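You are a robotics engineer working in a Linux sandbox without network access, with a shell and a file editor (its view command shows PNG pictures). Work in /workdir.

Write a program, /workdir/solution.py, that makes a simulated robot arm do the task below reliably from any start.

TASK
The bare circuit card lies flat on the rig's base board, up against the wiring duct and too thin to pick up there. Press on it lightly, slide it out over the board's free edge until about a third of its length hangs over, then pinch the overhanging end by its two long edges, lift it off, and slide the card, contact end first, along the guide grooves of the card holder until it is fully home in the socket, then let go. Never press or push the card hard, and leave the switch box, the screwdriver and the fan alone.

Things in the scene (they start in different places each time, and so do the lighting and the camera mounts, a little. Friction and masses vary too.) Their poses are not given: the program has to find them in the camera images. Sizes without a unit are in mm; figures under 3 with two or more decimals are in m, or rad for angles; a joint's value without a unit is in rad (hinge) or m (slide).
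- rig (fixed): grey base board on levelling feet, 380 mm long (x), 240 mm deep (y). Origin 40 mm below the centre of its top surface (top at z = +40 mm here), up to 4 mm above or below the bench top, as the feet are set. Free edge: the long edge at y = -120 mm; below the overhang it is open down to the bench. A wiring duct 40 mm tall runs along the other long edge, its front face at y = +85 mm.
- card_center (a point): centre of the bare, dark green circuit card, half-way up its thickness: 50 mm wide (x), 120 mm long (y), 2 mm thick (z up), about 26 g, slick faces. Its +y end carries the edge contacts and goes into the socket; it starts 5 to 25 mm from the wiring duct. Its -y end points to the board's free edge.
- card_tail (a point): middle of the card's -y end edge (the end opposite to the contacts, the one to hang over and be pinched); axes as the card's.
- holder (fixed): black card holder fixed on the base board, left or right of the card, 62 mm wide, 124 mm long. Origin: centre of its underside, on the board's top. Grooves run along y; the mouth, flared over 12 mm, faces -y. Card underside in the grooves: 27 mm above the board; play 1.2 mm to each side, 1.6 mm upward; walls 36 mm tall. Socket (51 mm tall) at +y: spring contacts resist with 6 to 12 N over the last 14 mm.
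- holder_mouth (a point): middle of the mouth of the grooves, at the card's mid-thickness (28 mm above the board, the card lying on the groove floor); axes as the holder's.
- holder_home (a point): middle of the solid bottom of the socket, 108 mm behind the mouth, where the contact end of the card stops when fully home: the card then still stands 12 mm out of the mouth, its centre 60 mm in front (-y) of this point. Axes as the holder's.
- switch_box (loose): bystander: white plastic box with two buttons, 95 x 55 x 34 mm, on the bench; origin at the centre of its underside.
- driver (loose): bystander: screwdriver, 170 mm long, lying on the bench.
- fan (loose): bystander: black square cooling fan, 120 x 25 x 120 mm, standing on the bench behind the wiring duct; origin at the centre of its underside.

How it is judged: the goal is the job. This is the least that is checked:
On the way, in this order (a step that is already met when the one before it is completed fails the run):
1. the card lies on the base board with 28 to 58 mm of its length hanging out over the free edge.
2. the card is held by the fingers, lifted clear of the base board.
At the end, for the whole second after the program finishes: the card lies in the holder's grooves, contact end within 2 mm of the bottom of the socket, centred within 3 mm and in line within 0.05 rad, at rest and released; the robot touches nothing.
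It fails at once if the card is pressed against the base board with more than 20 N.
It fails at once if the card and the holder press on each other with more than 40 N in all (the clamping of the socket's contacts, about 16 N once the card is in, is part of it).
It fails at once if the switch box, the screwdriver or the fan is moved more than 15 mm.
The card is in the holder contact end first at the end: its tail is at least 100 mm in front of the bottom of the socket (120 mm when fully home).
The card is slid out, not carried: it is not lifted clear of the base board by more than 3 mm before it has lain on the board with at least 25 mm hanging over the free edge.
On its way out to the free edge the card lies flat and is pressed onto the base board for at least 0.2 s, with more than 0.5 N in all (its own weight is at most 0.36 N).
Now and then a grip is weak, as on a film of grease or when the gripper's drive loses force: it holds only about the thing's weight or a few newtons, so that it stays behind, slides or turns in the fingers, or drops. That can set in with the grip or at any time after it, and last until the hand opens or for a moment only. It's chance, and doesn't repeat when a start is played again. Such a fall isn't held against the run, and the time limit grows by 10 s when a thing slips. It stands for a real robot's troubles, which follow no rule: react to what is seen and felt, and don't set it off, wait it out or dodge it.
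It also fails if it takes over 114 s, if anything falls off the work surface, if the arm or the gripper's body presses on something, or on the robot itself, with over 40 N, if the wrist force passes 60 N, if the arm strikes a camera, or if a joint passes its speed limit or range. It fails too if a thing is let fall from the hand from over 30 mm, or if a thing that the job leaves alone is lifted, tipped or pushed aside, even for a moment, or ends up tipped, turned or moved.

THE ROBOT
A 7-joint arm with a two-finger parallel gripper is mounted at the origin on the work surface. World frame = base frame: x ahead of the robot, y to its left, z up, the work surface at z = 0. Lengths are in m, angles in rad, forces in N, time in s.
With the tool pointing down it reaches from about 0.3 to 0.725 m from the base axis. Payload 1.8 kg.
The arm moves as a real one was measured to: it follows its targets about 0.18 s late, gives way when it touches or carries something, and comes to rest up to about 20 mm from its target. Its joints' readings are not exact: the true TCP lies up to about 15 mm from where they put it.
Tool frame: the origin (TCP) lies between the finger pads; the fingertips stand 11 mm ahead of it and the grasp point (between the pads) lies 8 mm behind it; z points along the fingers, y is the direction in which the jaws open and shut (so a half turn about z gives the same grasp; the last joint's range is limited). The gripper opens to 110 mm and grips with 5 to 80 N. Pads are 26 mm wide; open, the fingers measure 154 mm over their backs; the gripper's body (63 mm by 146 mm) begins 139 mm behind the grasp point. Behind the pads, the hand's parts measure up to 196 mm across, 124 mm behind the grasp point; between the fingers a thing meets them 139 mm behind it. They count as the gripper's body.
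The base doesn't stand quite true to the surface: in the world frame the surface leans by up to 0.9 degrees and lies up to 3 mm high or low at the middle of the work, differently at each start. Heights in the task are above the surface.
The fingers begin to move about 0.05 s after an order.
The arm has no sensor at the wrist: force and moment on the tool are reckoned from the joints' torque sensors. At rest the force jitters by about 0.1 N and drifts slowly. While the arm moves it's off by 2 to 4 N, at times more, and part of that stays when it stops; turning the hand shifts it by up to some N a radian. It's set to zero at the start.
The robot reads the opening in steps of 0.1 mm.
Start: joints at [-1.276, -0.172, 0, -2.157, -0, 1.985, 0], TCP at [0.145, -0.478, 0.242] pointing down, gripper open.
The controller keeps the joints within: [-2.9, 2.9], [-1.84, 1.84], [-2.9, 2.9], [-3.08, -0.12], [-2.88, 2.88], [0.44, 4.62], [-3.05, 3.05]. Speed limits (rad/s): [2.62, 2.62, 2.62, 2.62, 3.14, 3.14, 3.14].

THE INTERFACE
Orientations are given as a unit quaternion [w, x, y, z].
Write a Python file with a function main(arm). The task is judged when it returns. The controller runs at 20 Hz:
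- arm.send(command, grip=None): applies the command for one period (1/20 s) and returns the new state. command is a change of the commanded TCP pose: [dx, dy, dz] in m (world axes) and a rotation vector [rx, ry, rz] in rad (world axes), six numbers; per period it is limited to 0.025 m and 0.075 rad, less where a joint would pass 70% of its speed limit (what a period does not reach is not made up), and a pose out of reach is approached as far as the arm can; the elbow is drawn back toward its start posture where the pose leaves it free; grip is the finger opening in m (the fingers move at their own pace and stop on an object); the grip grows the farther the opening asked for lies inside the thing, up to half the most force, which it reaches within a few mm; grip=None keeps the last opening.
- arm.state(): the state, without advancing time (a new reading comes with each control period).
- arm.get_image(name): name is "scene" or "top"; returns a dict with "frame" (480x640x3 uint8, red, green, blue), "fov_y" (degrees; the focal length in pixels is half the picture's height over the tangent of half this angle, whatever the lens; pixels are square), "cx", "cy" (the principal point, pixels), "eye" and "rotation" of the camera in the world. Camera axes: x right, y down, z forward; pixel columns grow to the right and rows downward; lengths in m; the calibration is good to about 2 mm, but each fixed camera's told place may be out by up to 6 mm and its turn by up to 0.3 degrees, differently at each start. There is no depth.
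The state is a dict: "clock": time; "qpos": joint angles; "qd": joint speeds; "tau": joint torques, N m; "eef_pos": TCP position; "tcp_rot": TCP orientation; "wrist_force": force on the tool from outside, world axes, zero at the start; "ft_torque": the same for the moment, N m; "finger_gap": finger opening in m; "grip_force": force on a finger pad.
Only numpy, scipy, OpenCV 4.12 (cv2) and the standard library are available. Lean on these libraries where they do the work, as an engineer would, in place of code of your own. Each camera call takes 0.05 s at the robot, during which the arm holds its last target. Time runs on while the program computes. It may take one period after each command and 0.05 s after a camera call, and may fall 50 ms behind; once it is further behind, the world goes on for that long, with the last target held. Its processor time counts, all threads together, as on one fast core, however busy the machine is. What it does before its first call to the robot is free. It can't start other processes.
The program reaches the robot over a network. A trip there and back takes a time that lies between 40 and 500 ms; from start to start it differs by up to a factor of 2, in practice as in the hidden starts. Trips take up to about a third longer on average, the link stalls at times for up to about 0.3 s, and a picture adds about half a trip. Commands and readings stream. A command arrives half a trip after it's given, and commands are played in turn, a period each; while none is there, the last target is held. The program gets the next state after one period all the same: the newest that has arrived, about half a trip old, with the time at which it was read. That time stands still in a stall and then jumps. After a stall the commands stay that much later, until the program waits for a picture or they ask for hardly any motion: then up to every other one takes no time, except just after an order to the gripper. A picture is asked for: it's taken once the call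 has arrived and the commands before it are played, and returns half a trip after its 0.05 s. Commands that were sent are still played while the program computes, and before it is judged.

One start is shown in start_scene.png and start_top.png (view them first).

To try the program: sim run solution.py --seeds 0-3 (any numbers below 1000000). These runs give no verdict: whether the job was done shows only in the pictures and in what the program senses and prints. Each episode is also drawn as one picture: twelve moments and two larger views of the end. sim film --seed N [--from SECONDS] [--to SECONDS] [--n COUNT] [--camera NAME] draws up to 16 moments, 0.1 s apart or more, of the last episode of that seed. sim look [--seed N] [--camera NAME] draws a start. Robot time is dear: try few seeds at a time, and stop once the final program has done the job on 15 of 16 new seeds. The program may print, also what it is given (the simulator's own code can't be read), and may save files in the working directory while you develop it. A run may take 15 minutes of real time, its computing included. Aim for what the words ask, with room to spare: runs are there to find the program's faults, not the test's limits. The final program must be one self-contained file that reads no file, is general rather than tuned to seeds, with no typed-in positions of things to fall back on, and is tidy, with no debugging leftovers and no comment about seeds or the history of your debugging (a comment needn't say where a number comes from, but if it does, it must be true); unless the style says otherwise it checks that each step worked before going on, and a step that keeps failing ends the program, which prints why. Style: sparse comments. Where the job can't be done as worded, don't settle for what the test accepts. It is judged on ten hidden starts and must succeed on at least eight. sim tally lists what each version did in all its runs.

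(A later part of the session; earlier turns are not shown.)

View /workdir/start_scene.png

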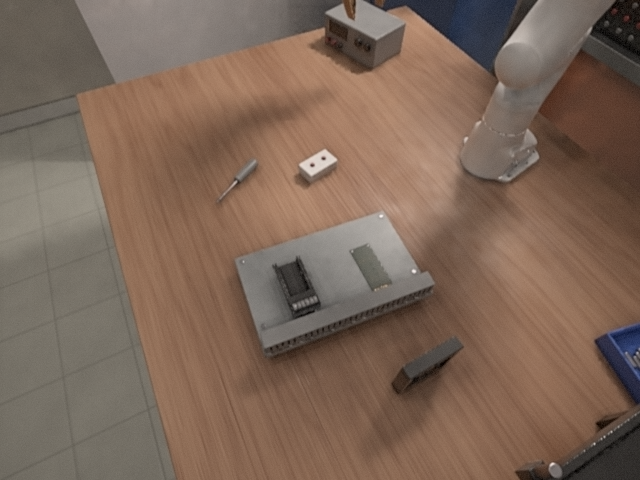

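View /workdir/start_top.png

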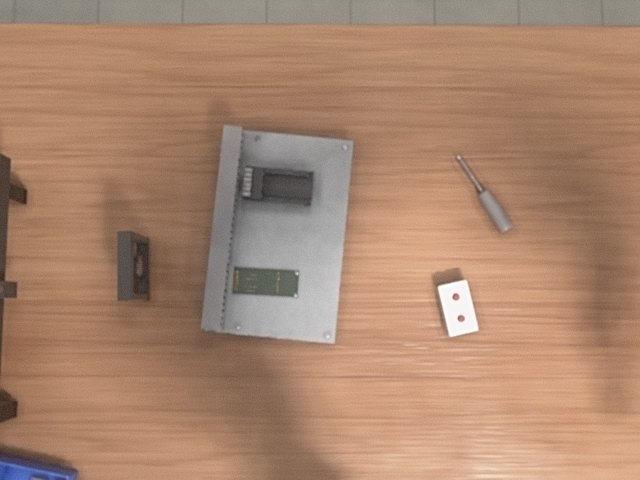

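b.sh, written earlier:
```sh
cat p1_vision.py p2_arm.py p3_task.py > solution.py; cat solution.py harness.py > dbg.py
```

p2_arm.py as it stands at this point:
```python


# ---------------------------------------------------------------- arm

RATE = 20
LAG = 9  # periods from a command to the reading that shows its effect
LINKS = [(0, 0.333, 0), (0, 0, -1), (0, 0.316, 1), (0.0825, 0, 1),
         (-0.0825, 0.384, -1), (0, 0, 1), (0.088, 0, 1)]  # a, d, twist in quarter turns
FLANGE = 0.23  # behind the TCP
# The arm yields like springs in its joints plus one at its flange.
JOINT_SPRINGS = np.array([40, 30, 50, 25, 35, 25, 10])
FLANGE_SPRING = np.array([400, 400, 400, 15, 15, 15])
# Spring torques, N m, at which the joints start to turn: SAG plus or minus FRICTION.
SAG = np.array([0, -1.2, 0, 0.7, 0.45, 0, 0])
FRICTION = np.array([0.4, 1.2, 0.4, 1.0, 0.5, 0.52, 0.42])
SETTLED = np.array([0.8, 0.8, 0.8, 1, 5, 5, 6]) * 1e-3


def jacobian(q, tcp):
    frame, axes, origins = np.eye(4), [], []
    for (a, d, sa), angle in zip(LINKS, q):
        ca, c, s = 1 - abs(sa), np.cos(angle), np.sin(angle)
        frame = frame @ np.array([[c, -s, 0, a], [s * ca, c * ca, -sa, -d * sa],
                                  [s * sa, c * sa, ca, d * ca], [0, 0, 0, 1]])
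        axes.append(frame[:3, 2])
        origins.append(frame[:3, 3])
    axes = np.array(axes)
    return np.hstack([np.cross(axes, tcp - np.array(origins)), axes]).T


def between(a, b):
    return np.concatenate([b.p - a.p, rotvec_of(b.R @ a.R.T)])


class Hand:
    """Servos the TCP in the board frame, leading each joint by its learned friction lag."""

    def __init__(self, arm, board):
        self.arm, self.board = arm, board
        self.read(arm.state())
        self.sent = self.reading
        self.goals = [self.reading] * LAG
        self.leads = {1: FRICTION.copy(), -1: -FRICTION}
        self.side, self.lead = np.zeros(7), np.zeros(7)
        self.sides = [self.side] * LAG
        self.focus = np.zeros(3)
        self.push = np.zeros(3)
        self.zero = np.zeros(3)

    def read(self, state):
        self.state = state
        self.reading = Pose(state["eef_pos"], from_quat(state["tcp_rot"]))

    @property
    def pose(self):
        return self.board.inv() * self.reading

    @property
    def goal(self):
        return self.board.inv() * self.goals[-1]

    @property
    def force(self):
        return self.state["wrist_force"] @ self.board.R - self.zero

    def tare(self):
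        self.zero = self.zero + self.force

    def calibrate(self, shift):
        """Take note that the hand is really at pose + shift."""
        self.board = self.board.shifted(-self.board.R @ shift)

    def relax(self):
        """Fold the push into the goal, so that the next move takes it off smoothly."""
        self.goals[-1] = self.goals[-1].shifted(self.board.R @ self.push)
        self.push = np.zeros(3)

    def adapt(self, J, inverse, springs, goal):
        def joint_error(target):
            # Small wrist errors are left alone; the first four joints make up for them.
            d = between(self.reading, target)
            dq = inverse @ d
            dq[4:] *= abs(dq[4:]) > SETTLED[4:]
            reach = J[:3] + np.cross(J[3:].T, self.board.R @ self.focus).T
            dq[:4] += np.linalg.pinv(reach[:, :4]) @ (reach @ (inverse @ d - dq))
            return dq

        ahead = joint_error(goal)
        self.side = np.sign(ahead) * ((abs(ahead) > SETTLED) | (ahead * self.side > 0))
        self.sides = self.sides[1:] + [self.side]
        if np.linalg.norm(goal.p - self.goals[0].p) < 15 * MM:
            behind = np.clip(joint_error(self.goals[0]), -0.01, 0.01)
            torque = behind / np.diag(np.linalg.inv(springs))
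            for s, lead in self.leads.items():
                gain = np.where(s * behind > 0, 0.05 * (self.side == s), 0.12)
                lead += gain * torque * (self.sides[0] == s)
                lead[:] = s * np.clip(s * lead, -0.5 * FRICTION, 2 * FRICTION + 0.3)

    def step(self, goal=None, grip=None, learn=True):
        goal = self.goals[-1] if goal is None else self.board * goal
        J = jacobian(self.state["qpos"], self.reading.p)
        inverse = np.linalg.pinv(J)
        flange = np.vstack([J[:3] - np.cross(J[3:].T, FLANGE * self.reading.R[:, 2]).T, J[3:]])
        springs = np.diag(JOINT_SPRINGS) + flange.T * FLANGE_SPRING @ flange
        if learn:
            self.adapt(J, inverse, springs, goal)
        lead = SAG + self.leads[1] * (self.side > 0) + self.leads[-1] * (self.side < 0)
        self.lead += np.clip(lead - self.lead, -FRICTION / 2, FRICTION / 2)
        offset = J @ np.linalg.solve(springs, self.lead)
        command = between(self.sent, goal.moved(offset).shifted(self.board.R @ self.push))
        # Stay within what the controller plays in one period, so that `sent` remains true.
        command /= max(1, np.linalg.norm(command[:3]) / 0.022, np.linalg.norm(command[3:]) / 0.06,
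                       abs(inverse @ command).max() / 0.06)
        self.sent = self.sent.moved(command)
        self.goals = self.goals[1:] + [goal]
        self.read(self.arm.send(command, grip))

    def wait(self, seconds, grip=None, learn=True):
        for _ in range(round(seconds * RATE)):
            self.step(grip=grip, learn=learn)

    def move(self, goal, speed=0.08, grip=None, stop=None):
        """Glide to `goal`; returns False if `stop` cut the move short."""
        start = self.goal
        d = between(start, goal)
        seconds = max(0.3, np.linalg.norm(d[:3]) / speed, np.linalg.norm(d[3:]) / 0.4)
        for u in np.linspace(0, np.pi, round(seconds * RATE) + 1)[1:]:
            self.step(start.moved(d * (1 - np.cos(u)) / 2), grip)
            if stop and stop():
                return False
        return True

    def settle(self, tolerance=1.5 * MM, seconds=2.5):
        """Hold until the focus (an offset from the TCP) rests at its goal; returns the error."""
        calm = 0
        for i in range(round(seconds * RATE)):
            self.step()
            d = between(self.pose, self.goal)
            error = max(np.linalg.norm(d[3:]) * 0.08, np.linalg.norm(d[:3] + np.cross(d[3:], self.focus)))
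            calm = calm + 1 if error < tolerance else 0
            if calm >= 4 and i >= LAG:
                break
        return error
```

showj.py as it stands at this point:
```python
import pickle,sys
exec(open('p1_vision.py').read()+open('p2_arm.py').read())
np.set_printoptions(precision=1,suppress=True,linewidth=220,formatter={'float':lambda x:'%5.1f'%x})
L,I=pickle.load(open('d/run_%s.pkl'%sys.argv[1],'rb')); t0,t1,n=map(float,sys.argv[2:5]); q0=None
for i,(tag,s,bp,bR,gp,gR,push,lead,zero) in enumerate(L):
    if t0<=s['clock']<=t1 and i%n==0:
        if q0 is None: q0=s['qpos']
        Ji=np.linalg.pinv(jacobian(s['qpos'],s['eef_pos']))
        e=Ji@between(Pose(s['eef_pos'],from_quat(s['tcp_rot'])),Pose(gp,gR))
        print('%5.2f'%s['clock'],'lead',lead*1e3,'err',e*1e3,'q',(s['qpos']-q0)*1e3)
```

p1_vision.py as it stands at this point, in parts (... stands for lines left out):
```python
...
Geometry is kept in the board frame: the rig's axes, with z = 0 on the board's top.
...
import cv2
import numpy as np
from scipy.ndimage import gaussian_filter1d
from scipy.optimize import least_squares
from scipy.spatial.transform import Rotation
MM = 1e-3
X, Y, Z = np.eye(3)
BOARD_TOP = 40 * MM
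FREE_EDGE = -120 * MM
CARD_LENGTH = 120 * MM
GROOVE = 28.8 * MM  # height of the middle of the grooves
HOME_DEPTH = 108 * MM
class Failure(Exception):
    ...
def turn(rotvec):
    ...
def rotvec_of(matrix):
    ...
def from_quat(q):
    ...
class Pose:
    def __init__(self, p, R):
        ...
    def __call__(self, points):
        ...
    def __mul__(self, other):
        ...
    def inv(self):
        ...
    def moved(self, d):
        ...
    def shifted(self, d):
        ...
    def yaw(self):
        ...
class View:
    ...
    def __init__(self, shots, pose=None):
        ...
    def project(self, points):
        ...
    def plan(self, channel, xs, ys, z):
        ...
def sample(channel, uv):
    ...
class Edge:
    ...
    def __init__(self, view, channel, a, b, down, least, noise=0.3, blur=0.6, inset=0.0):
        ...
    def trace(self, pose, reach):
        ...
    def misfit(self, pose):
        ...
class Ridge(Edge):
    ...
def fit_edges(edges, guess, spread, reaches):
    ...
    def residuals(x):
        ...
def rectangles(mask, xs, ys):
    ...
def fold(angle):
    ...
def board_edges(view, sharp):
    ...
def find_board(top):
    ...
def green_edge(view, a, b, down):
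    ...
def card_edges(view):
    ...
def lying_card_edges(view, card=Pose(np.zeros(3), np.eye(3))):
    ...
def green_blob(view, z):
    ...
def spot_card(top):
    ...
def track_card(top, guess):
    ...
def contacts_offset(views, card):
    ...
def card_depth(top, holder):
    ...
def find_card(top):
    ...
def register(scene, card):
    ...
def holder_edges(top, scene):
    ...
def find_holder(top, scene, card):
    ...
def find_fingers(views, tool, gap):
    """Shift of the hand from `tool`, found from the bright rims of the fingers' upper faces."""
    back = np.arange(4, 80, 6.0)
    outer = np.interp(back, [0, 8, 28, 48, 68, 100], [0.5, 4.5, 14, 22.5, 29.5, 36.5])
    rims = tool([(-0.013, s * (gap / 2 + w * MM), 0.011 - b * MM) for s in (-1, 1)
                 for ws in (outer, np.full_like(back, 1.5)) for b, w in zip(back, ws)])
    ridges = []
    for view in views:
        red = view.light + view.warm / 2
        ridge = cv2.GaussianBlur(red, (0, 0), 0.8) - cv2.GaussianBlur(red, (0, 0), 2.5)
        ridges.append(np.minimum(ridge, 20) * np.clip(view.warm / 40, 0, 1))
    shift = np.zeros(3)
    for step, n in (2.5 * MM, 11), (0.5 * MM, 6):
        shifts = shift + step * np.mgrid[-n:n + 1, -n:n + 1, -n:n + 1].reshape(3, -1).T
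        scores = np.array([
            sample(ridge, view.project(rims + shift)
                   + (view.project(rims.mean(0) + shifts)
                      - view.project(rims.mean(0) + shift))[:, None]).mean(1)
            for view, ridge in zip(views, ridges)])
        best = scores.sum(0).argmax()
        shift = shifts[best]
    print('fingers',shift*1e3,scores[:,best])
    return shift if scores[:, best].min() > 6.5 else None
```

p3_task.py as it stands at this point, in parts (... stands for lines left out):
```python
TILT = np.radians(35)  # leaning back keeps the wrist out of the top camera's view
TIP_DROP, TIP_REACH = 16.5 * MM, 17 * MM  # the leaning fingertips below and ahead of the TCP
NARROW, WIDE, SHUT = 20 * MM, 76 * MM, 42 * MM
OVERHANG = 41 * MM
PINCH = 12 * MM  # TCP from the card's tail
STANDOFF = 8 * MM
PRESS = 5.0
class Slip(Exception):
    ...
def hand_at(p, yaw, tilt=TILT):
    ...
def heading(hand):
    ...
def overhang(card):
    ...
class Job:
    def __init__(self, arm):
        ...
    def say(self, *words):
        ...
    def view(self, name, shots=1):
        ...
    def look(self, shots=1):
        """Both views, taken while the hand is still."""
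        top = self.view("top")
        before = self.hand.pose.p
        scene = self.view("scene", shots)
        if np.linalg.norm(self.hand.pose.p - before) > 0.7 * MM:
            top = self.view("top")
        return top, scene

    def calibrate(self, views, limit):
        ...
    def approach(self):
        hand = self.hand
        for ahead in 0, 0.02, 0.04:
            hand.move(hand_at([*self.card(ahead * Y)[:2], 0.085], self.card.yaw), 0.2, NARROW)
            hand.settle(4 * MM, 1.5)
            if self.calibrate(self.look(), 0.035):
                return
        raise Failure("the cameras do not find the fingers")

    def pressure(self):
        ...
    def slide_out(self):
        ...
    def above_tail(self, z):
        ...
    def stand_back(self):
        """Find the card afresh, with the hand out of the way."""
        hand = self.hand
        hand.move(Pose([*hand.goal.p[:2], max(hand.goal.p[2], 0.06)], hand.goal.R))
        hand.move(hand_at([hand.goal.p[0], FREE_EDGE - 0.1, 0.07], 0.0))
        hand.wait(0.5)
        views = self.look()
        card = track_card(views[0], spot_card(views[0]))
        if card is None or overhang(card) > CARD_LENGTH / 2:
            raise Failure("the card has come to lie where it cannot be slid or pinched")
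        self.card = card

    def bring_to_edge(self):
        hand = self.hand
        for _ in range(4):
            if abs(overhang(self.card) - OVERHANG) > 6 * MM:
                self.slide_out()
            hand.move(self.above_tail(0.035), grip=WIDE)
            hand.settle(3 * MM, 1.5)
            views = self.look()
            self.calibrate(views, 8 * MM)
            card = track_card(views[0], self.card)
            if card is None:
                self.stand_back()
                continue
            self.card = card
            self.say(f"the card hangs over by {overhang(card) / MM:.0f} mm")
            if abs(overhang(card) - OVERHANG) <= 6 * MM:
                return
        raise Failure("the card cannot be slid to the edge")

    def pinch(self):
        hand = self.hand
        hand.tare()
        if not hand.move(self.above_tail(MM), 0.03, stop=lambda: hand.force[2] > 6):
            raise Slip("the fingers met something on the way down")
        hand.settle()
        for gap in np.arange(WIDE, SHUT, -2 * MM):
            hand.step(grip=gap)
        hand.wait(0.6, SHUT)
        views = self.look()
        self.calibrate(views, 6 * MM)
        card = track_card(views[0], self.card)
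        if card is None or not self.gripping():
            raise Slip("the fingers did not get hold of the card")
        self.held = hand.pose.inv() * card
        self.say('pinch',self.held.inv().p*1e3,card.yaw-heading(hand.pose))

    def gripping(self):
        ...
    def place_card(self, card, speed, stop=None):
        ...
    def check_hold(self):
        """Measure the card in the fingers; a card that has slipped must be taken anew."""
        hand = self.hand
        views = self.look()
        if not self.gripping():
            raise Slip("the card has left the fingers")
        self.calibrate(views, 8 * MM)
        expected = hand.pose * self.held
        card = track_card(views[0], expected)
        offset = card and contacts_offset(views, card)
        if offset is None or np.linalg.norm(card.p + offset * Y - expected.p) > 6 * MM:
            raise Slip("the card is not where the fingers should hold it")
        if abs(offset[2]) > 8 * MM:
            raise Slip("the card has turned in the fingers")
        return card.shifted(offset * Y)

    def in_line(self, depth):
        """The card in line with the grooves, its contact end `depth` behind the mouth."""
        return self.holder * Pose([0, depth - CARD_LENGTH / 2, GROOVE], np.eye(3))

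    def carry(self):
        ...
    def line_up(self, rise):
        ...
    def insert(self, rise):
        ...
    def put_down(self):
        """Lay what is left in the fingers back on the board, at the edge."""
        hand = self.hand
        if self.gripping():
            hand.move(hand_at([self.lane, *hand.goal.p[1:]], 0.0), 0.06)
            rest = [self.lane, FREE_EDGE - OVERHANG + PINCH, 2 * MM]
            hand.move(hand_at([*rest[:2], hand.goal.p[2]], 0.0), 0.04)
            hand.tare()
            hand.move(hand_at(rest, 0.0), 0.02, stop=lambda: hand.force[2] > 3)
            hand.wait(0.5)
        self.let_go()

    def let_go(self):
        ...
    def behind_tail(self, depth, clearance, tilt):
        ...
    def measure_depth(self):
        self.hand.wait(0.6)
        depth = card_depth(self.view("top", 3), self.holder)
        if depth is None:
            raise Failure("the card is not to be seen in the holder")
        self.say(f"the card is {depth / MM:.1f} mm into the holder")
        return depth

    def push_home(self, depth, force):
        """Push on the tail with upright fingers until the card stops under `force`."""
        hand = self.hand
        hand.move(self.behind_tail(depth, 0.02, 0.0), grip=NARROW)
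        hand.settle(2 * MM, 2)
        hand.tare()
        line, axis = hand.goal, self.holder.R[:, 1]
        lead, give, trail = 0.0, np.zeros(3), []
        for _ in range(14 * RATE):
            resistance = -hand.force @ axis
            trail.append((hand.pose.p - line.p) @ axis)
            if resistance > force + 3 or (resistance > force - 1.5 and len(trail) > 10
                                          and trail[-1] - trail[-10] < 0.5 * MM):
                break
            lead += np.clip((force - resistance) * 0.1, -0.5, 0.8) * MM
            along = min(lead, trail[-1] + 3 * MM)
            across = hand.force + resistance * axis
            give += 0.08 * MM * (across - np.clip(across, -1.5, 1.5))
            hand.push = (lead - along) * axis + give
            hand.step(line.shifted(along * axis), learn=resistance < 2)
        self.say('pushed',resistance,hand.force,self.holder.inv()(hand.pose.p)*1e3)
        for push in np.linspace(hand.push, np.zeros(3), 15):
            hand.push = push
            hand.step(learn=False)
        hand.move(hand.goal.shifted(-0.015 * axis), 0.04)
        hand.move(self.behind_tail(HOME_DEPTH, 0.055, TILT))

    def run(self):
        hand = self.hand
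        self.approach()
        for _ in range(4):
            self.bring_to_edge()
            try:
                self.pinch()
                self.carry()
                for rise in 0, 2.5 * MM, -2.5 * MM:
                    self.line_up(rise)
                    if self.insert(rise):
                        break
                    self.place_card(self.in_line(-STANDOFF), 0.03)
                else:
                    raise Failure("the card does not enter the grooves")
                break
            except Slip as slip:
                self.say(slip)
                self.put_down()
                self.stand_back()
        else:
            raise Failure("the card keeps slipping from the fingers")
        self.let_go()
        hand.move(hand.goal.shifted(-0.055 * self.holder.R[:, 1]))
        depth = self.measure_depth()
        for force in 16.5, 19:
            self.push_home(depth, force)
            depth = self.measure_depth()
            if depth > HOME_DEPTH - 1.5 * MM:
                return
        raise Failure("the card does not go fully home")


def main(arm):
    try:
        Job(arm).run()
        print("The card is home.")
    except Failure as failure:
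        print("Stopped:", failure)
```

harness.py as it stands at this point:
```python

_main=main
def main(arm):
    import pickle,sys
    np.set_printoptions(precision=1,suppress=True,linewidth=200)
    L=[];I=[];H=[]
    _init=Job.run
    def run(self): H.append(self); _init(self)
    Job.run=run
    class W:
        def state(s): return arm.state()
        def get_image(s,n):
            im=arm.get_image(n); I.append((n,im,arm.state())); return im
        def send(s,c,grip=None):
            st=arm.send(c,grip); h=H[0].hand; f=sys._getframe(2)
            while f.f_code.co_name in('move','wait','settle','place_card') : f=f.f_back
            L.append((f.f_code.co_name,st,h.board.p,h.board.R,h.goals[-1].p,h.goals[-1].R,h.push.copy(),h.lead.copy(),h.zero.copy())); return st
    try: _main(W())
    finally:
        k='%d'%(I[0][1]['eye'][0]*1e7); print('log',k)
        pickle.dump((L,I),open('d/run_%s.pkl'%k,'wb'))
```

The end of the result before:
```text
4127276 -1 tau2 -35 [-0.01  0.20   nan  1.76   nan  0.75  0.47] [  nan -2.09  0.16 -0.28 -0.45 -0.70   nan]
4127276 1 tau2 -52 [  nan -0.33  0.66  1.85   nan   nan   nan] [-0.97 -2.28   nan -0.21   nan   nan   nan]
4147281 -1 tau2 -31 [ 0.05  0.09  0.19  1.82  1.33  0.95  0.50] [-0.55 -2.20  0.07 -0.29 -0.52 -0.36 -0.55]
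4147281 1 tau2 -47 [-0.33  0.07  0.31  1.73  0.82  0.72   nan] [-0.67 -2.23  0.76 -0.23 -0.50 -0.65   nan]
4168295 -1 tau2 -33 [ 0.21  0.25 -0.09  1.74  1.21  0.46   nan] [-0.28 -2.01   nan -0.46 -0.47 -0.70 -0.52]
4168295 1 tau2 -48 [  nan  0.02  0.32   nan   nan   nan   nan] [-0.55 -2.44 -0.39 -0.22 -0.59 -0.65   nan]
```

```bash
cd /workdir; sed -i "s/lead\*1e3/lead/" showj.py; python3 showj.py 4168295 15.5 23.5 2 | cut -c1-105
```

```text
15.50 lead [ -0.6  -3.1  -1.1  -0.4  -0.8  -0.1   0.0] err [ -2.9  -6.3  -7.1  -1.7 -26.4  -2.1  -1.7] q 
15.60 lead [ -0.6  -3.1  -1.1  -0.4  -0.9   0.0   0.0] err [ -2.4  -6.1  -6.4  -1.7 -25.0  -1.7  -1.7] q 
15.69 lead [ -0.6  -3.2  -1.1  -0.5  -0.9   0.0   0.0] err [ -2.3  -5.9  -6.1  -1.8 -24.1  -1.6  -1.7] q 
15.80 lead [ -0.7  -3.3  -1.1  -0.5  -0.9   0.0   0.0] err [ -2.2  -5.6  -5.8  -1.7 -22.7  -1.6  -1.6] q 
15.90 lead [ -0.7  -2.7  -1.1   0.0  -0.6   0.3  -0.2] err [ -1.7  29.5  -1.4   0.8  -0.6  22.6 -30.4] q 
15.99 lead [ -0.7  -1.5  -1.1   0.7  -0.1   0.6  -0.2] err [ -1.0  24.0  -1.2   0.9  -2.8  18.8 -24.6] q 
16.08 lead [ -0.7  -0.8  -1.1   0.7  -0.6   0.6  -0.2] err [  0.1  13.3  -1.3   1.0  -8.2  11.7 -13.9] q 
16.18 lead [ -0.3  -1.2  -1.1   1.0  -0.9   0.3   0.0] err [  1.6  -1.1  -1.5   1.1 -16.0   2.1   0.4] q 
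16.30 lead [  0.1  -2.4  -1.1   0.7  -0.9  -0.2   0.4] err [  3.2 -17.0  -1.7   1.2 -24.7  -8.5  16.2] q 
16.40 lead [  0.2  -3.3  -1.1   0.7  -0.9  -0.6   0.5] err [  4.8 -33.0  -2.3   0.7 -33.6 -18.8  33.2] q 
16.49 lead [  0.2  -3.3  -1.1   0.7  -0.9  -0.6   0.5] err [  5.8 -46.3  -2.8   0.3 -40.9 -27.4  45.9] q 
16.60 lead [  0.2  -3.3  -1.1   0.7  -0.9  -0.6   0.5] err [  6.0 -54.9  -3.1  -0.6 -42.4 -33.1  54.2] q 
16.70 lead [  0.2  -3.3  -1.1   0.2  -0.9  -0.6   0.5] err [  4.8 -54.7  -2.8  -1.4 -34.0 -35.5  56.2] q 
16.79 lead [  0.2  -3.3  -1.1  -0.5  -0.9  -0.6   0.5] err [  0.2 -46.2  -3.4  -0.2 -21.3 -36.3  41.1] q 
16.88 lead [ -0.2  -3.4  -1.1   0.5  -0.9  -0.7   0.5] err [ -8.3 -32.6  -8.8   1.7 -14.7 -33.1  19.3] q 
17.00 lead [ -0.6  -3.5  -1.1   1.0  -0.9  -0.7   0.3] err [-20.2  -7.7 -18.2   4.0 -10.8 -25.5 -11.4] q 
17.09 lead [ -0.7  -2.9  -1.1   1.0  -0.9  -0.7  -0.1] err [-33.8   9.1 -30.2   5.8 -14.2 -27.6 -36.1] q 
17.20 lead [ -0.7  -1.7  -1.1   1.0  -0.9  -0.7  -0.2] err [-47.7  22.0 -43.0   7.9 -19.5 -33.6 -58.2] q 
17.30 lead [ -0.7  -0.8  -1.1   1.0  -0.9  -0.7  -0.2] err [-59.4  28.4 -53.8  12.4 -25.5 -42.8 -72.6] q 
17.40 lead [ -0.7  -0.8  -1.1   1.0  -0.9  -0.7  -0.2] err [-64.9  31.1 -58.5  15.3 -27.8 -46.5 -81.9] q 
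17.49 lead [ -0.7  -0.8  -1.1   1.0  -0.9  -0.7  -0.2] err [-62.2  34.1 -55.4  18.9 -24.5 -44.0 -86.3] q 
17.59 lead [ -0.7  -0.8  -1.1   1.0  -0.9  -0.7  -0.2] err [-50.1  37.3 -43.8  22.8 -16.2 -34.8 -76.2] q 
17.70 lead [ -0.7  -0.8  -1.1   1.0  -0.9  -0.7  -0.2] err [-33.8  38.5 -28.5  26.3  -7.5 -23.8 -57.1] q 
17.79 lead [ -0.8  -0.7  -1.1   1.1  -0.6  -0.7  -0.2] err [-20.5  34.5 -16.0  26.0  -0.4 -15.3 -41.3] q 
17.89 lead [ -0.8  -0.7  -1.1   1.2  -0.1  -0.8  -0.2] err [ -8.8  27.1  -5.1  22.0   6.0  -7.4 -27.4] q 
18.00 lead [ -0.9  -0.6  -1.1   1.3   0.4  -0.5  -0.2] err [ -1.0  20.1   2.2  16.9  10.1  -1.7 -18.5] q 
18.10 lead [ -0.7  -0.5  -0.7   1.3   0.8   0.0  -0.3] err [  1.4  16.6   4.3  13.9  11.2   0.3 -16.1] q 
18.18 lead [ -0.3  -0.4  -0.3   1.4   0.8   0.0  -0.3] err [  1.4  15.8   4.3  12.8  11.4   1.2 -16.0] q 
18.30 lead [  0.1  -0.3   0.1   1.5   0.8   0.0  -0.3] err [  1.5  15.8   4.2  11.9  11.4   3.0 -16.0] q 
18.38 lead [  0.2  -0.3   0.1   1.6   0.8   0.0  -0.3] err [  1.5  15.7   4.1  11.2  11.4   4.2 -16.0] q 
18.50 lead [  0.2  -0.2   0.1   1.6   0.9   0.0  -0.3] err [  1.5  15.3   4.1  10.4  11.4   4.2 -15.6] q 
18.59 lead [  0.2  -0.1   0.1   1.7   0.9   0.0  -0.4] err [  1.2  14.3   3.7   9.5  11.2   4.3 -15.1] q 
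18.69 lead [  0.0  -0.0   0.2   1.8   1.0   0.0  -0.4] err [  0.1  12.8   2.6   8.1  10.9   4.5 -14.9] q 
18.79 lead [ -0.2   0.1   0.2   1.9   1.0   0.0  -0.4] err [ -1.3  11.0   1.0   6.5  10.6   4.7 -14.7] q 
18.90 lead [ -0.6   0.1   0.0   1.9   1.1   0.0  -0.4] err [ -2.6   9.1  -0.3   4.6  10.3   4.9 -14.5] q 
19.00 lead [ -0.8   0.2  -0.4   2.0   1.1   0.0  -0.5] err [ -2.9   7.3  -0.7   2.9   9.9   5.1 -14.3] q 
20.10 lead [ -0.6  -0.4  -0.4   1.5   0.9   0.5  -0.3] err [  2.2  -3.0   2.5  -6.2   4.9   6.4  -3.3] q 
20.20 lead [ -0.2  -1.6  -0.0   0.5   1.1   0.6   0.0] err [  2.1  -0.6   2.6  -6.6   6.5   8.9  -5.2] q 
20.29 lead [  0.1  -0.4   0.2  -0.5   1.1   0.6  -0.4] err [  1.9   4.1   2.8  -7.4   9.6  13.5  -8.9] q 
20.39 lead [  0.1   0.0   0.2  -0.5   1.1   0.6  -0.5] err [  1.7  10.7   3.0  -8.6  14.0  20.2 -14.0] q 
20.50 lead [  0.1   0.0   0.2  -0.5   1.1   0.6  -0.5] err [  0.9  18.7   3.0 -10.0  19.1  25.8 -20.3] q 
20.59 lead [  0.1   0.0   0.2  -0.5   1.1   0.6  -0.5] err [ -0.6  27.6   2.4 -10.7  23.3  30.5 -27.1] q 
20.69 lead [ -0.2   0.0   0.2  -0.5   1.1   0.6  -0.5] err [ -2.6  36.6   1.3  -7.2  26.1  31.9 -33.2] q 
20.80 lead [ -0.6   0.0   0.2  -0.5   1.1   0.6  -0.5] err [ -4.0  42.8   0.5  -2.0  27.3  31.3 -35.3] q 
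20.88 lead [ -0.6   0.0   0.2  -0.5   1.1   0.6  -0.5] err [ -4.6  46.2   0.3   0.9  28.3  31.1 -36.4] q 
21.00 lead [ -0.6   0.0   0.2   0.5   1.1   0.6  -0.5] err [ -4.8  43.3   0.3   3.7  25.6  25.8 -32.8] q 
21.09 lead [ -0.6   0.0   0.2   1.5   1.1   0.6  -0.5] err [ -4.2  38.6   0.5   4.9  22.3  21.4 -28.4] q 
21.19 lead [ -0.7   0.1   0.2   1.7   1.1   0.6  -0.5] err [ -2.9  30.0   1.0   5.6  16.9  15.1 -20.9] q 
21.28 lead [ -0.7   0.1   0.2   1.7   1.1   0.6  -0.5] err [ -1.6  21.4   1.4   5.9  11.7   8.7 -13.9] q 
21.38 lead [ -0.7   0.2   0.2   1.7   1.1   0.6  -0.5] err [ -0.9  13.3   1.4   6.1   7.6   2.8  -8.2] q 
21.50 lead [ -0.7   0.3   0.2   1.7   1.1   0.1  -0.3] err [ -0.7   6.5   1.2   5.3   4.8  -1.7  -4.5] q 
21.58 lead [ -0.3   0.3   0.3   1.8   0.6   0.0   0.0] err [ -0.8   2.9   1.0   3.5   4.0  -3.0  -3.6] q 
21.68 lead [  0.0   0.3   0.3   1.8   0.5   0.0   0.0] err [ -0.9   0.6   0.8   1.4   3.5  -3.4  -3.3] q 
21.80 lead [  0.0  -0.9   0.3   1.3   0.5   0.0   0.0] err [ -0.9  -0.4   0.6  -0.1   3.0  -3.2  -2.9] q 
21.89 lead [  0.0  -2.1   0.3   0.3   0.5   0.0   0.0] err [ -0.8  -0.7   0.5  -0.8   2.6  -2.9  -2.7] q 
21.98 lead [  0.0  -3.3   0.3  -0.3   0.5   0.0   0.0] err [ -1.1  -0.8   0.2  -1.2   2.5  -2.8  -2.6] q 
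22.10 lead [  0.0  -3.5   0.3  -0.3   0.5   0.0   0.0] err [ -1.8  -1.0  -0.6  -1.5   2.3  -2.7  -2.5] q 
22.20 lead [ -0.4  -3.5   0.3  -0.3   0.5   0.0   0.0] err [ -2.2  -1.0  -1.1  -1.6   2.0  -2.5  -2.3] q 
22.28 lead [ -0.6  -3.5   0.0  -0.3   0.5   0.0   0.0] err [ -2.2  -0.7  -1.2  -1.5   1.8  -2.4  -2.2] q 
22.40 lead [ -0.6  -3.5   0.0  -0.3   0.5   0.0   0.0] err [ -2.1   4.3  -1.2   1.7   1.5  -2.2  -2.0] q 
22.48 lead [ -0.6  -2.3   0.0   0.7   0.5   0.0   0.0] err [ -1.9   9.9  -1.0   5.3   1.4  -2.1  -1.9] q 
22.59 lead [ -0.7  -1.1   0.0   1.6   0.5   0.0   0.0] err [ -1.4  15.9  -0.6   9.0   1.3  -2.0  -1.9] q 
22.69 lead [ -0.7   0.1   0.0   1.6   0.5   0.0   0.0] err [ -0.6  18.9   0.2  11.0   1.1  -1.9  -1.8] q 
22.78 lead [ -0.5   0.1   0.3   1.6   0.5   0.0   0.0] err [  0.1  19.6   0.9  11.6   1.0  -1.8  -1.7] q 
22.90 lead [ -0.1   0.2   0.3   1.7   0.5   0.0   0.0] err [  0.4  19.6   1.1  11.6   0.9  -1.7  -1.6] q 
23.00 lead [  0.1   0.3   0.3   1.8   0.5   0.0   0.0] err [  0.4  18.7   1.1  11.2   0.6  -1.6  -1.5] q 
23.10 lead [  0.1   0.4   0.3   1.8   0.5   0.0   0.0] err [  0.4  14.6   0.9   8.7   0.3  -1.4  -1.2] q 
23.20 lead [  0.1   0.4   0.3   1.9   0.5   0.0   0.0] err [  0.3  10.5   0.7   5.8  -0.1  -1.2  -1.0] q 
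23.29 lead [  0.1   0.5   0.3   1.9   0.5   0.0   0.0] err [  0.0   9.0   0.2   3.8  -0.4  -1.0  -0.8] q
```

```bash
cd /workdir; python3 - <<'E'
s=open('p2_arm.py').read()
s=s.replace('[0, -1.2, 0, 0.7, 0.45, 0, 0]','[0, -1.05, 0, 0.75, 0.3, 0, 0]').replace('[0.4, 1.2, 0.4, 1.0, 0.5, 0.52, 0.42]','[0.4, 1.1, 0.4, 0.95, 0.65, 0.58, 0.45]')
a=s.index('    def relax'); b=s.index('    def adapt')
s=s[:a]+s[b:]
s=s.replace('def adapt(self, J, inverse, springs, goal):','def steer(self, J, inverse, springs, goal):')
s=s.replace("        if np.linalg.norm(goal.p - self.goals[0].p) < 15 * MM:","        if self.free and np.linalg.norm(goal.p - self.goals[0].p) < 15 * MM:")
s=s.replace('np.clip(s * lead, -0.5 * FRICTION, 2 * FRICTION + 0.3)','np.clip(s * lead, FRICTION - 0.6, FRICTION + 0.6)')
s=s.replace('learn=True','steer=True').replace('if learn:','if steer:').replace('self.adapt(','self.steer(').replace('learn=learn','steer=steer')
s=s.replace('''        self.push = np.zeros(3)
        self.zero''','''        self.free = True  # friction is learned only while nothing is touched
        self.push = np.zeros(3)  # added to the goal to make force
        self.zero''')
s=s.replace('''    def calibrate(self, shift):
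        """Take note that the hand is really at pose + shift."""
        self.board = self.board.shifted(-self.board.R @ shift)
''','''    def calibrate(self, shift, rotvec=(0, 0, 0)):
        """Take note that the hand's true pose is its pose so far, turned and shifted."""
        self.board = self.board * Pose(shift, turn(rotvec)).inv()
''')
s=s.replace('''    def move(self''','''    def ease_off(self):
        """Take the push away and end the contact."""
        for self.push in np.linspace(self.push, np.zeros(3), 4 + int(abs(self.push).max() / 0.0025)):
            self.step(steer=False)
        self.free = True

    def move(self''')
a=s.index('        calm = 0')
s=s[:a]+'''        calm = 0
        for i in range(round(seconds * RATE)):
            d = between(self.pose, self.goal)
            error = max(np.linalg.norm(d[3:]) * 0.08, np.linalg.norm(d[:3] + np.cross(d[3:], self.focus)))
            calm = calm + 1 if error < tolerance else 0
            if calm > 5 and i >= LAG:
                return
            self.step(steer=not calm)
'''
s=s.replace('rests at its goal; returns the error.','rests at its goal.')
open('p2_arm.py','w').write(s)
s=open('p1_vision.py').read()
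s=s.replace('.min() > 6.5','.min() > 3')
open('p1_vision.py','w').write(s)
E
cat > p3_task.py <<'E'


# ---------------------------------------------------------------- task

TILT = np.radians(35)  # leaning back keeps the wrist out of the top camera's view
TIP_DROP, TIP_REACH = 14.5 * MM, 17 * MM  # the leaning fingertips below and ahead of the TCP
FINGER_GIVE = 0.2 * MM  # per newton
NARROW, WIDE, SHUT = 20 * MM, 76 * MM, 40 * MM
OVERHANG = 41 * MM
PINCH = 12 * MM  # TCP from the card's tail
STANDOFF = 6 * MM
PRESS = 5.0
TIP = CARD_LENGTH / 2 * Y


class Slip(Exception):
    pass


def hand_at(p, yaw, tilt=TILT):
    return Pose(p, turn(yaw * Z) @ turn(tilt * X) @ np.array([-Y, -X, -Z]).T)


def heading(hand):
    return np.arctan2(-hand.R[1, 1], -hand.R[0, 1])


def overhang(card):
    return FREE_EDGE - card(-TIP)[1]


class Job:
    def __init__(self, arm):
        self.arm = arm
        top = View([arm.get_image("top") for _ in range(3)])
        scene = View([arm.get_image("scene") for _ in range(2)])
        board = find_board(top)
        top.pose, scene.pose = board.inv() * top.pose, board.inv() * scene.pose
        self.card = find_card(top)
        register(scene, self.card)
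        self.holder = find_holder(top, scene, self.card)
        self.cameras = {"top": top.pose, "scene": scene.pose}
        self.lane = self.card.p[0]
        self.hand = Hand(arm, board)
        self.held = None  # the card's pose in the hand
        print('card',self.card.p*1e3,self.card.yaw,'holder',self.holder.p*1e3,self.holder.yaw)

    def say(self, message):
        print(f"{self.arm.state()['clock']:5.1f} s: {message}")

    def view(self, name, shots=1):
        view = View([self.arm.get_image(name) for _ in range(shots)], self.cameras[name])
        self.hand.read(self.arm.state())
        return view

    def look(self):
        """Both views, taken while the hand is still."""
        top = self.view("top")
        before = self.hand.pose.p
        scene = self.view("scene")
        if np.linalg.norm(self.hand.pose.p - before) > 0.7 * MM:
            top = self.view("top")
        return top, scene

    def hand_error(self, views):
        return find_fingers(views, self.hand.pose, self.hand.state["finger_gap"])

    def approach(self):
        hand = self.hand
        for back in 0, 0.025, 0.05:
            hand.move(hand_at([*self.card(-back * Y)[:2], 0.085], self.card.yaw), 0.2, NARROW)
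            hand.settle(4 * MM, 1.5)
            error = self.hand_error(self.look())
            if error is not None:
                return hand.calibrate(error)
        raise Failure("the cameras do not find the fingers")

    # ---- sliding

    def pressure(self):
        return (self.hand.force[2] + 2 * self.hand.state["grip_force"]) / 2

    def press(self, goal):
        """One period of following `goal` in plan while pressing down lightly."""
        hand = self.hand
        if self.pressure() > 14:
            hand.ease_off()
            raise Failure("the fingers press too hard")
        hand.push[2] += np.clip((self.pressure() - PRESS) * 0.08, -0.3, 0.8) * MM
        hand.step(Pose([*goal.p[:2], hand.pose.p[2]], goal.R), steer=goal is not self.resting)

    def touch(self, spot, yaw, margin):
        """Set the fingertips down on `spot`, starting `margin` above it."""
        hand = self.hand
        hand.move(hand_at(spot + (TIP_DROP + margin) * Z, yaw), 0.07, NARROW)
        hand.settle(3 * MM, 1.5)
        hand.tare()
        while self.pressure() < 2:
            if hand.goal.p[2] < spot[2] + TIP_DROP - 25 * MM:
                raise Failure("the fingers do not meet the board")
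            hand.step(hand.goal.shifted(-0.5 * MM * Z))
        hand.free = False
        hand.push[2] = hand.goal.p[2] - hand.pose.p[2]
        self.resting = hand.goal
        for _ in range(10):
            self.press(self.resting)

    def surface(self):
        return self.hand.pose.p + (FINGER_GIVE * self.pressure() - TIP_DROP) * Z

    def lift_off(self, z):
        hand = self.hand
        hand.ease_off()
        hand.move(Pose([*hand.pose.p[:2], z], hand.goal.R), 0.04)

    def slide_out(self):
        """Press on the card and draw it to the free edge; returns the board points passed over."""
        hand, card = self.hand, self.card
        self.touch(card([0, 18 * MM, MM]), card.yaw, 10 * MM)
        start, points = hand.pose, [self.surface() - 2 * MM * Z]
        path = between(start, hand_at(start.p - (OVERHANG - overhang(card)) * Y, 0.0))
        periods = int(RATE * max(1, np.linalg.norm(path[:3]) / 0.03))
        for u in np.minimum(np.arange(periods + 20) / periods, 1):
            self.press(start.moved(path * (1 - np.cos(np.pi * u)) / 2))
            behind = (hand.goals[0].p - hand.reading.p) @ hand.board.R
            hand.push[:2] += 0.04 * np.clip(behind[:2], -4 * MM, 4 * MM)
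        points.append(self.surface() - 2 * MM * Z)
        self.card = Pose(card.p + (hand.pose.p - start.p) * [1, 1, 0],
                         turn((heading(hand.pose) - heading(start)) * Z) @ card.R)
        self.lift_off(0.035)
        return points

    def level(self, points):
        """Touch the board before the holder too, and lay the board frame through the touches."""
        hand = self.hand
        spot = np.array([self.holder.p[0], FREE_EDGE + 30 * MM, points[-1][2]])
        hand.move(hand_at([spot[0], spot[1], 0.04], 0.0), 0.1)
        self.touch(spot, 0.0, 9 * MM)
        points = np.array(points + [self.surface()])
        self.lift_off(0.035)
        sx, sy, z = np.linalg.solve(np.column_stack([points[:, :2], np.ones(3)]), points[:, 2])
        print('level',points*1e3,sx,sy,z)
        if max(abs(sx), abs(sy)) > 0.07:
            raise Failure("the touches on the board do not agree")
        hand.calibrate(-z * Z, [-sy, sx, 0])

    def above_tail(self, z):
        return hand_at([*self.card(PINCH * Y - TIP)[:2], z], self.card.yaw)

    def check_overhang(self, most):
        """Bring the open hand over the tail, sliding the card again if it does not lie right."""
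        hand = self.hand
        for _ in range(4):
            hand.move(self.above_tail(0.035), 0.1, WIDE)
            hand.settle(3 * MM, 1.5)
            views = self.look()
            error = self.hand_error(views)
            if error is not None and np.linalg.norm(error) < 10 * MM:
                hand.calibrate(error * [1, 1, 0])
            card = track_card(views[0], self.card)
            if card is None:
                self.stand_back()
                continue
            self.card = card
            self.say(f"the card hangs over by {overhang(card) / MM:.0f} mm")
            if 34 * MM < overhang(card) < most:
                return
            self.slide_out()
        raise Failure("the card cannot be slid to the edge")

    # ---- carrying

    def pinch(self):
        hand = self.hand
        hand.move(self.above_tail(0.03))
        hand.tare()
        if not hand.move(self.above_tail(MM), 0.03, stop=lambda: hand.force[2] > 6):
            raise Slip("the fingers met something on the way down")
        hand.settle()
        for gap in np.linspace(WIDE, SHUT, 18):
            hand.step(grip=gap, steer=False)
        hand.wait(0.5, steer=False)
        self.feel_hold()
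        # Closing squares the card up between the pads.
        square = turn(heading(hand.pose) * Z)
        centre = hand.pose.p + square[:, 1] * (square[:, 1] @ (self.card.p - hand.pose.p))
        self.held = hand.pose.inv() * Pose([*centre[:2], MM], square)
        print('pinch',self.held.inv().p*1e3,hand.state['finger_gap'])

    def gripping(self):
        return self.hand.state["finger_gap"] > SHUT + 1.5 * MM

    def feel_hold(self):
        if not self.gripping():
            raise Slip("the card is not between the fingers")
        if self.hand.state["grip_force"] < 15:
            raise Slip("the grip is weak")

    def move_card(self, card, speed):
        self.hand.move(card * self.held.inv(), speed, stop=self.feel_hold)

    def see_hold(self, entered=False):
        """The held card's pose from the pictures; one that has slipped must be taken anew."""
        views = self.look()
        self.feel_hold()
        expected = self.hand.pose * self.held
        card = expected if entered else track_card(views[0], expected)
        offset = None if card is None else contacts_offset(views, card)
        if offset is None or np.linalg.norm(card.p + offset * Y - expected.p) > 8 * MM:
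            raise Slip("the card is not where the fingers should hold it")
        if abs(offset[2]) > 9 * MM:
            raise Slip("the card has turned in the fingers")
        return card.shifted(offset * Y)

    def in_line(self, depth, across=0.0, rise=0.0):
        """The card in line with the grooves, its contact end `depth` behind the mouth."""
        return self.holder * Pose([across, depth - CARD_LENGTH / 2, GROOVE + rise], np.eye(3))

    def carry(self):
        hand = self.hand
        card = hand.goal * self.held
        hand.focus = (CARD_LENGTH - PINCH) * Y
        self.move_card(Pose([*card.p[:2], GROOVE], card.R), 0.04)
        hand.wait(0.5)
        self.held = hand.pose.inv() * self.see_hold()
        across = np.clip(self.holder.inv()(card.p)[0], -0.08, 0.08)
        self.move_card(self.in_line(-STANDOFF - 3 * MM, across), 0.07)
        self.move_card(self.in_line(-STANDOFF - MM), 0.07)

    def line_up(self, rise):
        hand, ready = self.hand, self.in_line(-STANDOFF, rise=rise)
        for _ in range(3):
            hand.settle(1.2 * MM)
            card = self.see_hold()
            self.held = hand.pose.inv() * card
            miss = ready.inv()(card(TIP)) - TIP
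            print('miss',miss*1e3,rotvec_of(card.R@ready.R.T)*1e3)
            if max(abs(miss[0]), abs(miss[2])) < 1.2 * MM and abs(card.yaw - ready.yaw) < 0.012:
                return
            self.move_card(ready, 0.03)
        hand.settle(1.2 * MM)

    def depth_felt(self):
        return self.holder.inv()((self.hand.pose * self.held)(TIP))[1]

    def feed(self, depth, speed, rise):
        """Advance the card to `depth`, giving way sideways; False if it meets resistance."""
        hand = self.hand
        start = self.depth_felt()
        depths = np.arange(start, depth, speed / RATE)
        for d in np.concatenate([depths, np.full(LAG + 3, depth)]):
            force = hand.force @ self.holder.R
            if force[1] < -6:
                return False
            hand.free = d < 5 * MM
            hand.push += 0.08 * MM * (force - np.clip(force, -1.5, 1.5)) * [1, 0, 1]
            hand.step(self.in_line(d, rise=rise) * self.held.inv())
        print('fed',self.depth_felt(),hand.push*1e3,hand.force,self.holder.inv()((hand.pose * self.held)(TIP))*1e3)
        return True

    def back_out(self):
        self.hand.move(self.in_line(-STANDOFF - MM) * self.held.inv(), 0.03)
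        self.hand.ease_off()

    def insert(self):
        """Feed the card in as far as the fingers can follow it."""
        hand = self.hand
        for rise in 0, 2.5 * MM, -2.5 * MM:
            self.line_up(rise)
            hand.tare()
            if self.feed(32 * MM, 0.013, rise):
                try:
                    self.see_hold(entered=True)
                except Slip:
                    self.back_out()
                    raise
                last = CARD_LENGTH / 2 - self.held.inv().p[1] - TIP_REACH - 7 * MM
                if self.feed(last, 0.025, 0.0) or self.depth_felt() > 50 * MM:
                    return
            self.say("the card sticks")
            self.back_out()
        raise Slip("the card does not enter the grooves as it is held")

    def let_go(self):
        hand = self.hand
        for gap in np.linspace(SHUT, WIDE, 14):
            hand.step(grip=gap, steer=False)
        hand.ease_off()
        hand.focus = np.zeros(3)

    def put_down(self):
        """Lay what is left in the fingers back on the board, at the edge."""
        hand = self.hand
        if self.gripping() and hand.goal.p[2] > 4 * MM:
            hand.move(hand_at([self.lane, *hand.goal.p[1:]], 0.0), 0.07)
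            hand.wait(0.5)
            mask, _, ys = green_blob(self.view("top"), 10 * MM)
            if mask is not None and self.gripping():
                ahead = FREE_EDGE - OVERHANG + CARD_LENGTH - ys[mask.any(1)].max()
                hand.move(hand.goal.shifted(np.clip(ahead, -0.02, 0.08) * Y), 0.04)
                hand.tare()
                hand.move(hand_at([*hand.goal.p[:2], 2 * MM], 0.0), 0.02,
                          stop=lambda: hand.force[2] > 3)
                hand.wait(0.5, steer=False)
        self.let_go()

    def stand_back(self):
        """Find the card afresh, with the hand out of the way."""
        hand = self.hand
        hand.move(Pose([*hand.goal.p[:2], 0.045], hand.goal.R), 0.06)
        hand.move(hand_at([hand.goal.p[0], FREE_EDGE - 0.075, 0.06], 0.0))
        hand.wait(0.4)
        top = self.view("top")
        card = track_card(top, spot_card(top))
        if card is None or overhang(card) > CARD_LENGTH / 2 + 2 * MM:
            raise Failure("the card has come to lie where it cannot be slid or pinched")
        self.card = card

    # ---- seating

    def behind_tail(self, depth, clearance, tilt):
        p = self.holder([0, depth - CARD_LENGTH - clearance, GROOVE - MM])
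        return hand_at(p, self.holder.yaw, tilt)

    def measure_depth(self):
        self.hand.wait(0.5)
        for _ in range(2):
            depth = card_depth(self.view("top", 2), self.holder)
            if depth is not None:
                self.say(f"the card is {depth / MM:.1f} mm into the holder")
                return depth
        raise Failure("the card is not to be seen in the holder")

    def push_home(self, depth, force):
        """Push on the tail with upright fingers until the card stops under `force`."""
        hand = self.hand
        hand.move(self.behind_tail(depth, 0.02, 0.0), grip=NARROW)
        hand.settle(2 * MM, 2)
        hand.tare()
        hand.free = False
        line, axis = hand.goal, self.holder.R[:, 1]
        lead, give, trail = 0.0, np.zeros(3), []
        for _ in range(14 * RATE):
            resistance = -hand.force @ axis
            trail.append((hand.pose.p - line.p) @ axis)
            stalled = len(trail) > 10 and trail[-1] - trail[-10] < 0.5 * MM
            if resistance > (force - 1.5 if stalled else force + 3):
                break
            lead += np.clip((force - resistance) * 0.1, -0.5, 0.8) * MM
            along = min(lead, trail[-1] + 3 * MM)
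            across = hand.force + resistance * axis
            give += 0.08 * MM * (across - np.clip(across, -1.5, 1.5))
            hand.push = (lead - along) * axis + give
            hand.step(line.shifted(along * axis), steer=resistance < 2)
        print('pushed',resistance,hand.force,self.holder.inv()(hand.pose.p)*1e3)
        hand.ease_off()
        hand.move(hand.goal.shifted(-0.015 * axis), 0.04)
        hand.move(self.behind_tail(HOME_DEPTH, 0.055, TILT))

    def run(self):
        hand = self.hand
        self.approach()
        self.level(self.slide_out())
        for attempt in range(4):
            self.check_overhang(62 * MM if attempt else 49 * MM)
            try:
                self.pinch()
                self.carry()
                self.insert()
                break
            except Slip as slip:
                self.say(slip)
                self.put_down()
                self.stand_back()
        else:
            raise Failure("the card keeps slipping from the fingers")
        self.let_go()
        hand.move(hand.goal.shifted(-0.055 * self.holder.R[:, 1]))
        depth = self.measure_depth()
        if depth < 70 * MM:
            hand.move(self.behind_tail(depth, 0.04, TILT))
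        for force in 16.5, 19:
            self.push_home(depth, force)
            depth = self.measure_depth()
            if depth > HOME_DEPTH - 1.5 * MM:
                return
        raise Failure("the card does not go fully home")


def main(arm):
    try:
        Job(arm).run()
        print("The card is home.")
    except Failure as failure:
        print("Stopped:", failure)
E
sed -i "s/'place_card')/'move_card','press','ease_off')/" harness.py; sh b.sh; sim run dbg.py --seeds 4-7
```

```text
seed 4: ran (64.01 s, 0.2 s of it while the program computed)
  peaks (forces smoothed over 0.04 s; joint_speed as a share of its limit): {'wrist_N': 15.14, 'joint_speed': 0.33}
  printed:
    holder 0.8177291750907898 -0.0789999999999999 -0.05199999999999996 -2.7755575615628914e-17 0.9240506329113924
    card [92.9  9.8  1. ] -0.03947344626354751 holder [-79.6 -52.1   0. ] -0.0064103663841640485
    fingers [-11.5   6.5  -5. ] [5.8 7.6]
    level [[ 93.4  28.4   2.7]
     [ 95.6 -80.    2.1]
     [-78.4 -89.1   3.7]] -0.008959057273918623 0.005294284904666159 0.0034201488858837488
    fingers [1.  1.5 6. ] [5.8 2.4]
    track 1.0 [3.1 0.1 0. ] [0.  0.  2.8]
     26.2 s: the card hangs over by 38 mm
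    pinch [ -0.  -46.2   1.5] 0.045136
    track 1.0 [2.5 0.2 0. ] [-0.   0.   9.8]
    gold 1.0 [ 0.  -0.1 -0.1]
    track 1.0 [2.1 1.3 0. ] [ 0.  -0.  -7.4]
    gold 1.0 [ 0.  -0.9  0.5]
    miss [ 3.5 -1.4 -0.6] [ -4.1  -0.5 -10.1]
    track 1.0 [0.1 0.9 0. ] [ 0.   0.  -5.6]
    gold 1.0 [ 0.  -0.9  0.2]
    miss [ 0.  -0.5  0.1] [-0.4 -0.9 -3.1]
    fed 0.0321873098807893 [0.  0.  0.5] [ 1.2 -1.5  1. ] [ 1.9 32.2 28.8]
    gold 1.0 [ 0.  -0.   0.6]
    fed 0.08172384044911499 [-0.1  0.   0.6] [-1.2 -0.8  1.2] [ 1.7 81.7 28.3]
     49.8 s: the card is 81.5 mm into the holder
    pushed 15.086755813712713 [  1.1 -15.1   0.1] [ -2.3 -19.   29.5]
     62.5 s: the card is 107.3 mm into the holder
    The card is home.
    log 4184310
seed 5: ran (65.23 s, 0.32 s of it while the program computed)
  peaks (forces smoothed over 0.04 s; joint_speed as a share of its limit): {'wrist_N': 15.99, 'joint_speed': 0.25}
  printed:
    holder 0.6911010146141052 0.07027370186888943 -0.042999999999999955 -0.025000000000000022 0.8227848101265823
    card [-93.7   9.1   1. ] -0.05528178513905363 holder [ 69.2 -44.1   0. ] -0.031943948219208027
    fingers [-7.5  8.5 -6.5] [13.9 14.4]
    level [[-91.1  28.9   0.7]
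     [-89.1 -81.3  -1.4]
     [ 69.6 -88.6  -1.2]] 0.0026159111930122592 0.019687797392596924 0.00040015493637469366
    fingers [ 1.  -1.  -1.5] [14.9 15.9]
    track 1.0 [4.2 1.9 0. ] [  0.    0.  -11.4]
     27.4 s: the card hangs over by 39 mm
    pinch [ -0.  -48.9  -0.8] 0.044912
    track 1.0 [ 0.4 -0.3  0. ] [-0. -0. 22.]
    gold 1.0 [ 0.   0.5 -2.3]
    track 0.9545454545454546 [ 0.8 -0.3  0. ] [-0.   0.  -5.8]
    gold 1.0 [ 0.  -0.9 -1. ]
    miss [ 0.8 -2.6 -1.5] [-3.  -5.9  0.4]
    track 1.0 [-0.6  1.9  0. ] [-0. -0.  6.]
    gold 1.0 [ 0.  -1.5 -0.9]
    miss [-0.5  1.6  0.2] [1.7 2.7 1.4]
    fed 0.02928713157086239 [0.  0.  0.2] [-1.  -0.3 -0.1] [-0.2 29.3 28.2]
    gold 1.0 [ 0.  -0.5 -2.6]
    fed 0.0832363906238803 [-0.   0.   0.2] [-0.3 -0.2 -0.1] [ 0.5 83.2 28.1]
     50.3 s: the card is 82.5 mm into the holder
    pushed 15.042405698384739 [  0.8 -15.1   1.9] [  0.9 -19.2  27.9]
     63.7 s: the card is 107.9 mm into the holder
    The card is home.
    log 4168295
seed 6: ran (63.7 s, 0.48 s of it while the program computed)
  peaks (forces smoothed over 0.04 s; joint_speed as a share of its limit): {'wrist_N': 6.84, 'joint_speed': 0.23}
  printed:
    holder 0.7926582098007202 0.09200077900641646 -0.05899999999999997 0.04999999999999996 0.810126582278481
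    card [-69.   12.8   1. ] -0.020367905657088764 holder [ 90.5 -60.    0. ] 0.04527007522750406
    fingers [-9.5  5.5 -2. ] [10.8  9.6]
    level [[-68.   32.   -0.8]
     [-66.8 -81.6  -1.8]
     [ 91.7 -89.6  -2.8]] -0.005882217666068718 0.008264114721063804 -0.0014902285478353141
    fingers [3.5 1.  0. ] [ 9.2 10. ]
    track 1.0 [3.7 2.6 0. ] [  0.    0.  -21.7]
     25.7 s: the card hangs over by 38 mm
     28.9 s: the grip is weak
    track 1.0 [-0.4 -0.1  0. ] [ 0.   0.  -5.3]
    fingers [ 0.  -0.5  0.5] [ 9.4 10.9]
    track 1.0 [-0.5 -0.3  0. ] [  0.    0.  -11.4]
     33.9 s: the card hangs over by 38 mm
     39.0 s: the card is not between the fingers
    track 1.0 [-0.8  0.6  0. ] [  0.    0.  -18.8]
    fingers [0.5 0.5 1. ] [9.6 9.4]
    track 1.0 [0.2 0.5 0. ] [0.  0.  6.3]
     44.2 s: the card hangs over by 38 mm
     49.4 s: the card is not between the fingers
    track 1.0 [-0.5  0.9  0. ] [ 0.   0.  -1.7]
    fingers [-0.5 -0.5  1. ] [8.7 9. ]
    track 0.9545454545454546 [0.5 0.  0. ] [ 0.   0.  12.6]
     54.4 s: the card hangs over by 38 mm
     59.2 s: the grip is weak
    track 0.9545454545454546 [-1.5  0.7  0. ] [  0.   0. -33.]
    Stopped: the card keeps slipping from the fingers
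    log 4566885
seed 7: ran (71.17 s, 0.55 s of it while the program computed)
  peaks (forces smoothed over 0.04 s; joint_speed as a share of its limit): {'wrist_N': 5.99, 'joint_speed': 0.22}
  printed:
    holder 0.5953861474990845 -0.09599999999999992 -0.04499999999999996 -0.07500000000000001 0.8607594936708861
    card [89.6  8.5  1. ] 0.03757860163478669 holder [-89.4 -46.1   0. ] -0.02086583308922552
    fingers [-7.   6.  -4.5] [9.8 8.4]
    level [[ 87.5  25.4  -1.5]
     [ 87.8 -86.5  -3.6]
     [-87.  -89.3  -4.9]] 0.007509270510215939 0.018178210392034662 -0.0026415207387473208
    fingers [ 1.5 -0.5 -3.5] [13.8  9.3]
    track 1.0 [2.1 3.  0. ] [ 0.   0.  -1.4]
     27.6 s: the card hangs over by 40 mm
    pinch [  0.  -47.2   0. ] 0.045248
    track 1.0 [-1.6 -0.3  0. ] [ 0.  -0.  -3.9]
    gold 1.0 [ 0.  -0.4 -1.1]
     34.1 s: the grip is weak
    track 1.0 [2.7 0.3 0. ] [  0.    0.  -13.3]
    fingers [ 0.   0.  -1.5] [12.4  9.5]
    track 1.0 [-0.1  0.1  0. ] [0.  0.  3.1]
     40.2 s: the card hangs over by 48 mm
     45.4 s: the card is not between the fingers
    track 1.0 [2.1 0.6 0. ] [  0.    0.  -26.2]
    fingers [ 0.5  0.  -2. ] [12.4  8.8]
    track 1.0 [-0.2  0.1  0. ] [ 0.   0.  -2.6]
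     50.8 s: the card hangs over by 47 mm
     56.0 s: the grip is weak
    track 1.0 [1.6 0.5 0. ] [ 0.   0.  -7.9]
    fingers [ 0.  0. -3.] [12.9  8.6]
    track 1.0 [0.1 0.  0. ] [0.  0.  0.4]
     61.5 s: the card hangs over by 47 mm
     66.7 s: the card is not between the fingers
    track 1.0 [1.9 0.8 0. ] [  0.    0.  -18.4]
    Stopped: the card keeps slipping from the fingers
    log 3948510
seed 4 drawn, picture: /workdir/pics/film_18_4.png
seed 5 drawn, picture: /workdir/pics/film_18_5.png
seed 6 drawn, picture: /workdir/pics/film_18_6.png
seed 7 drawn, picture: /workdir/pics/film_18_7.png
4 run
```

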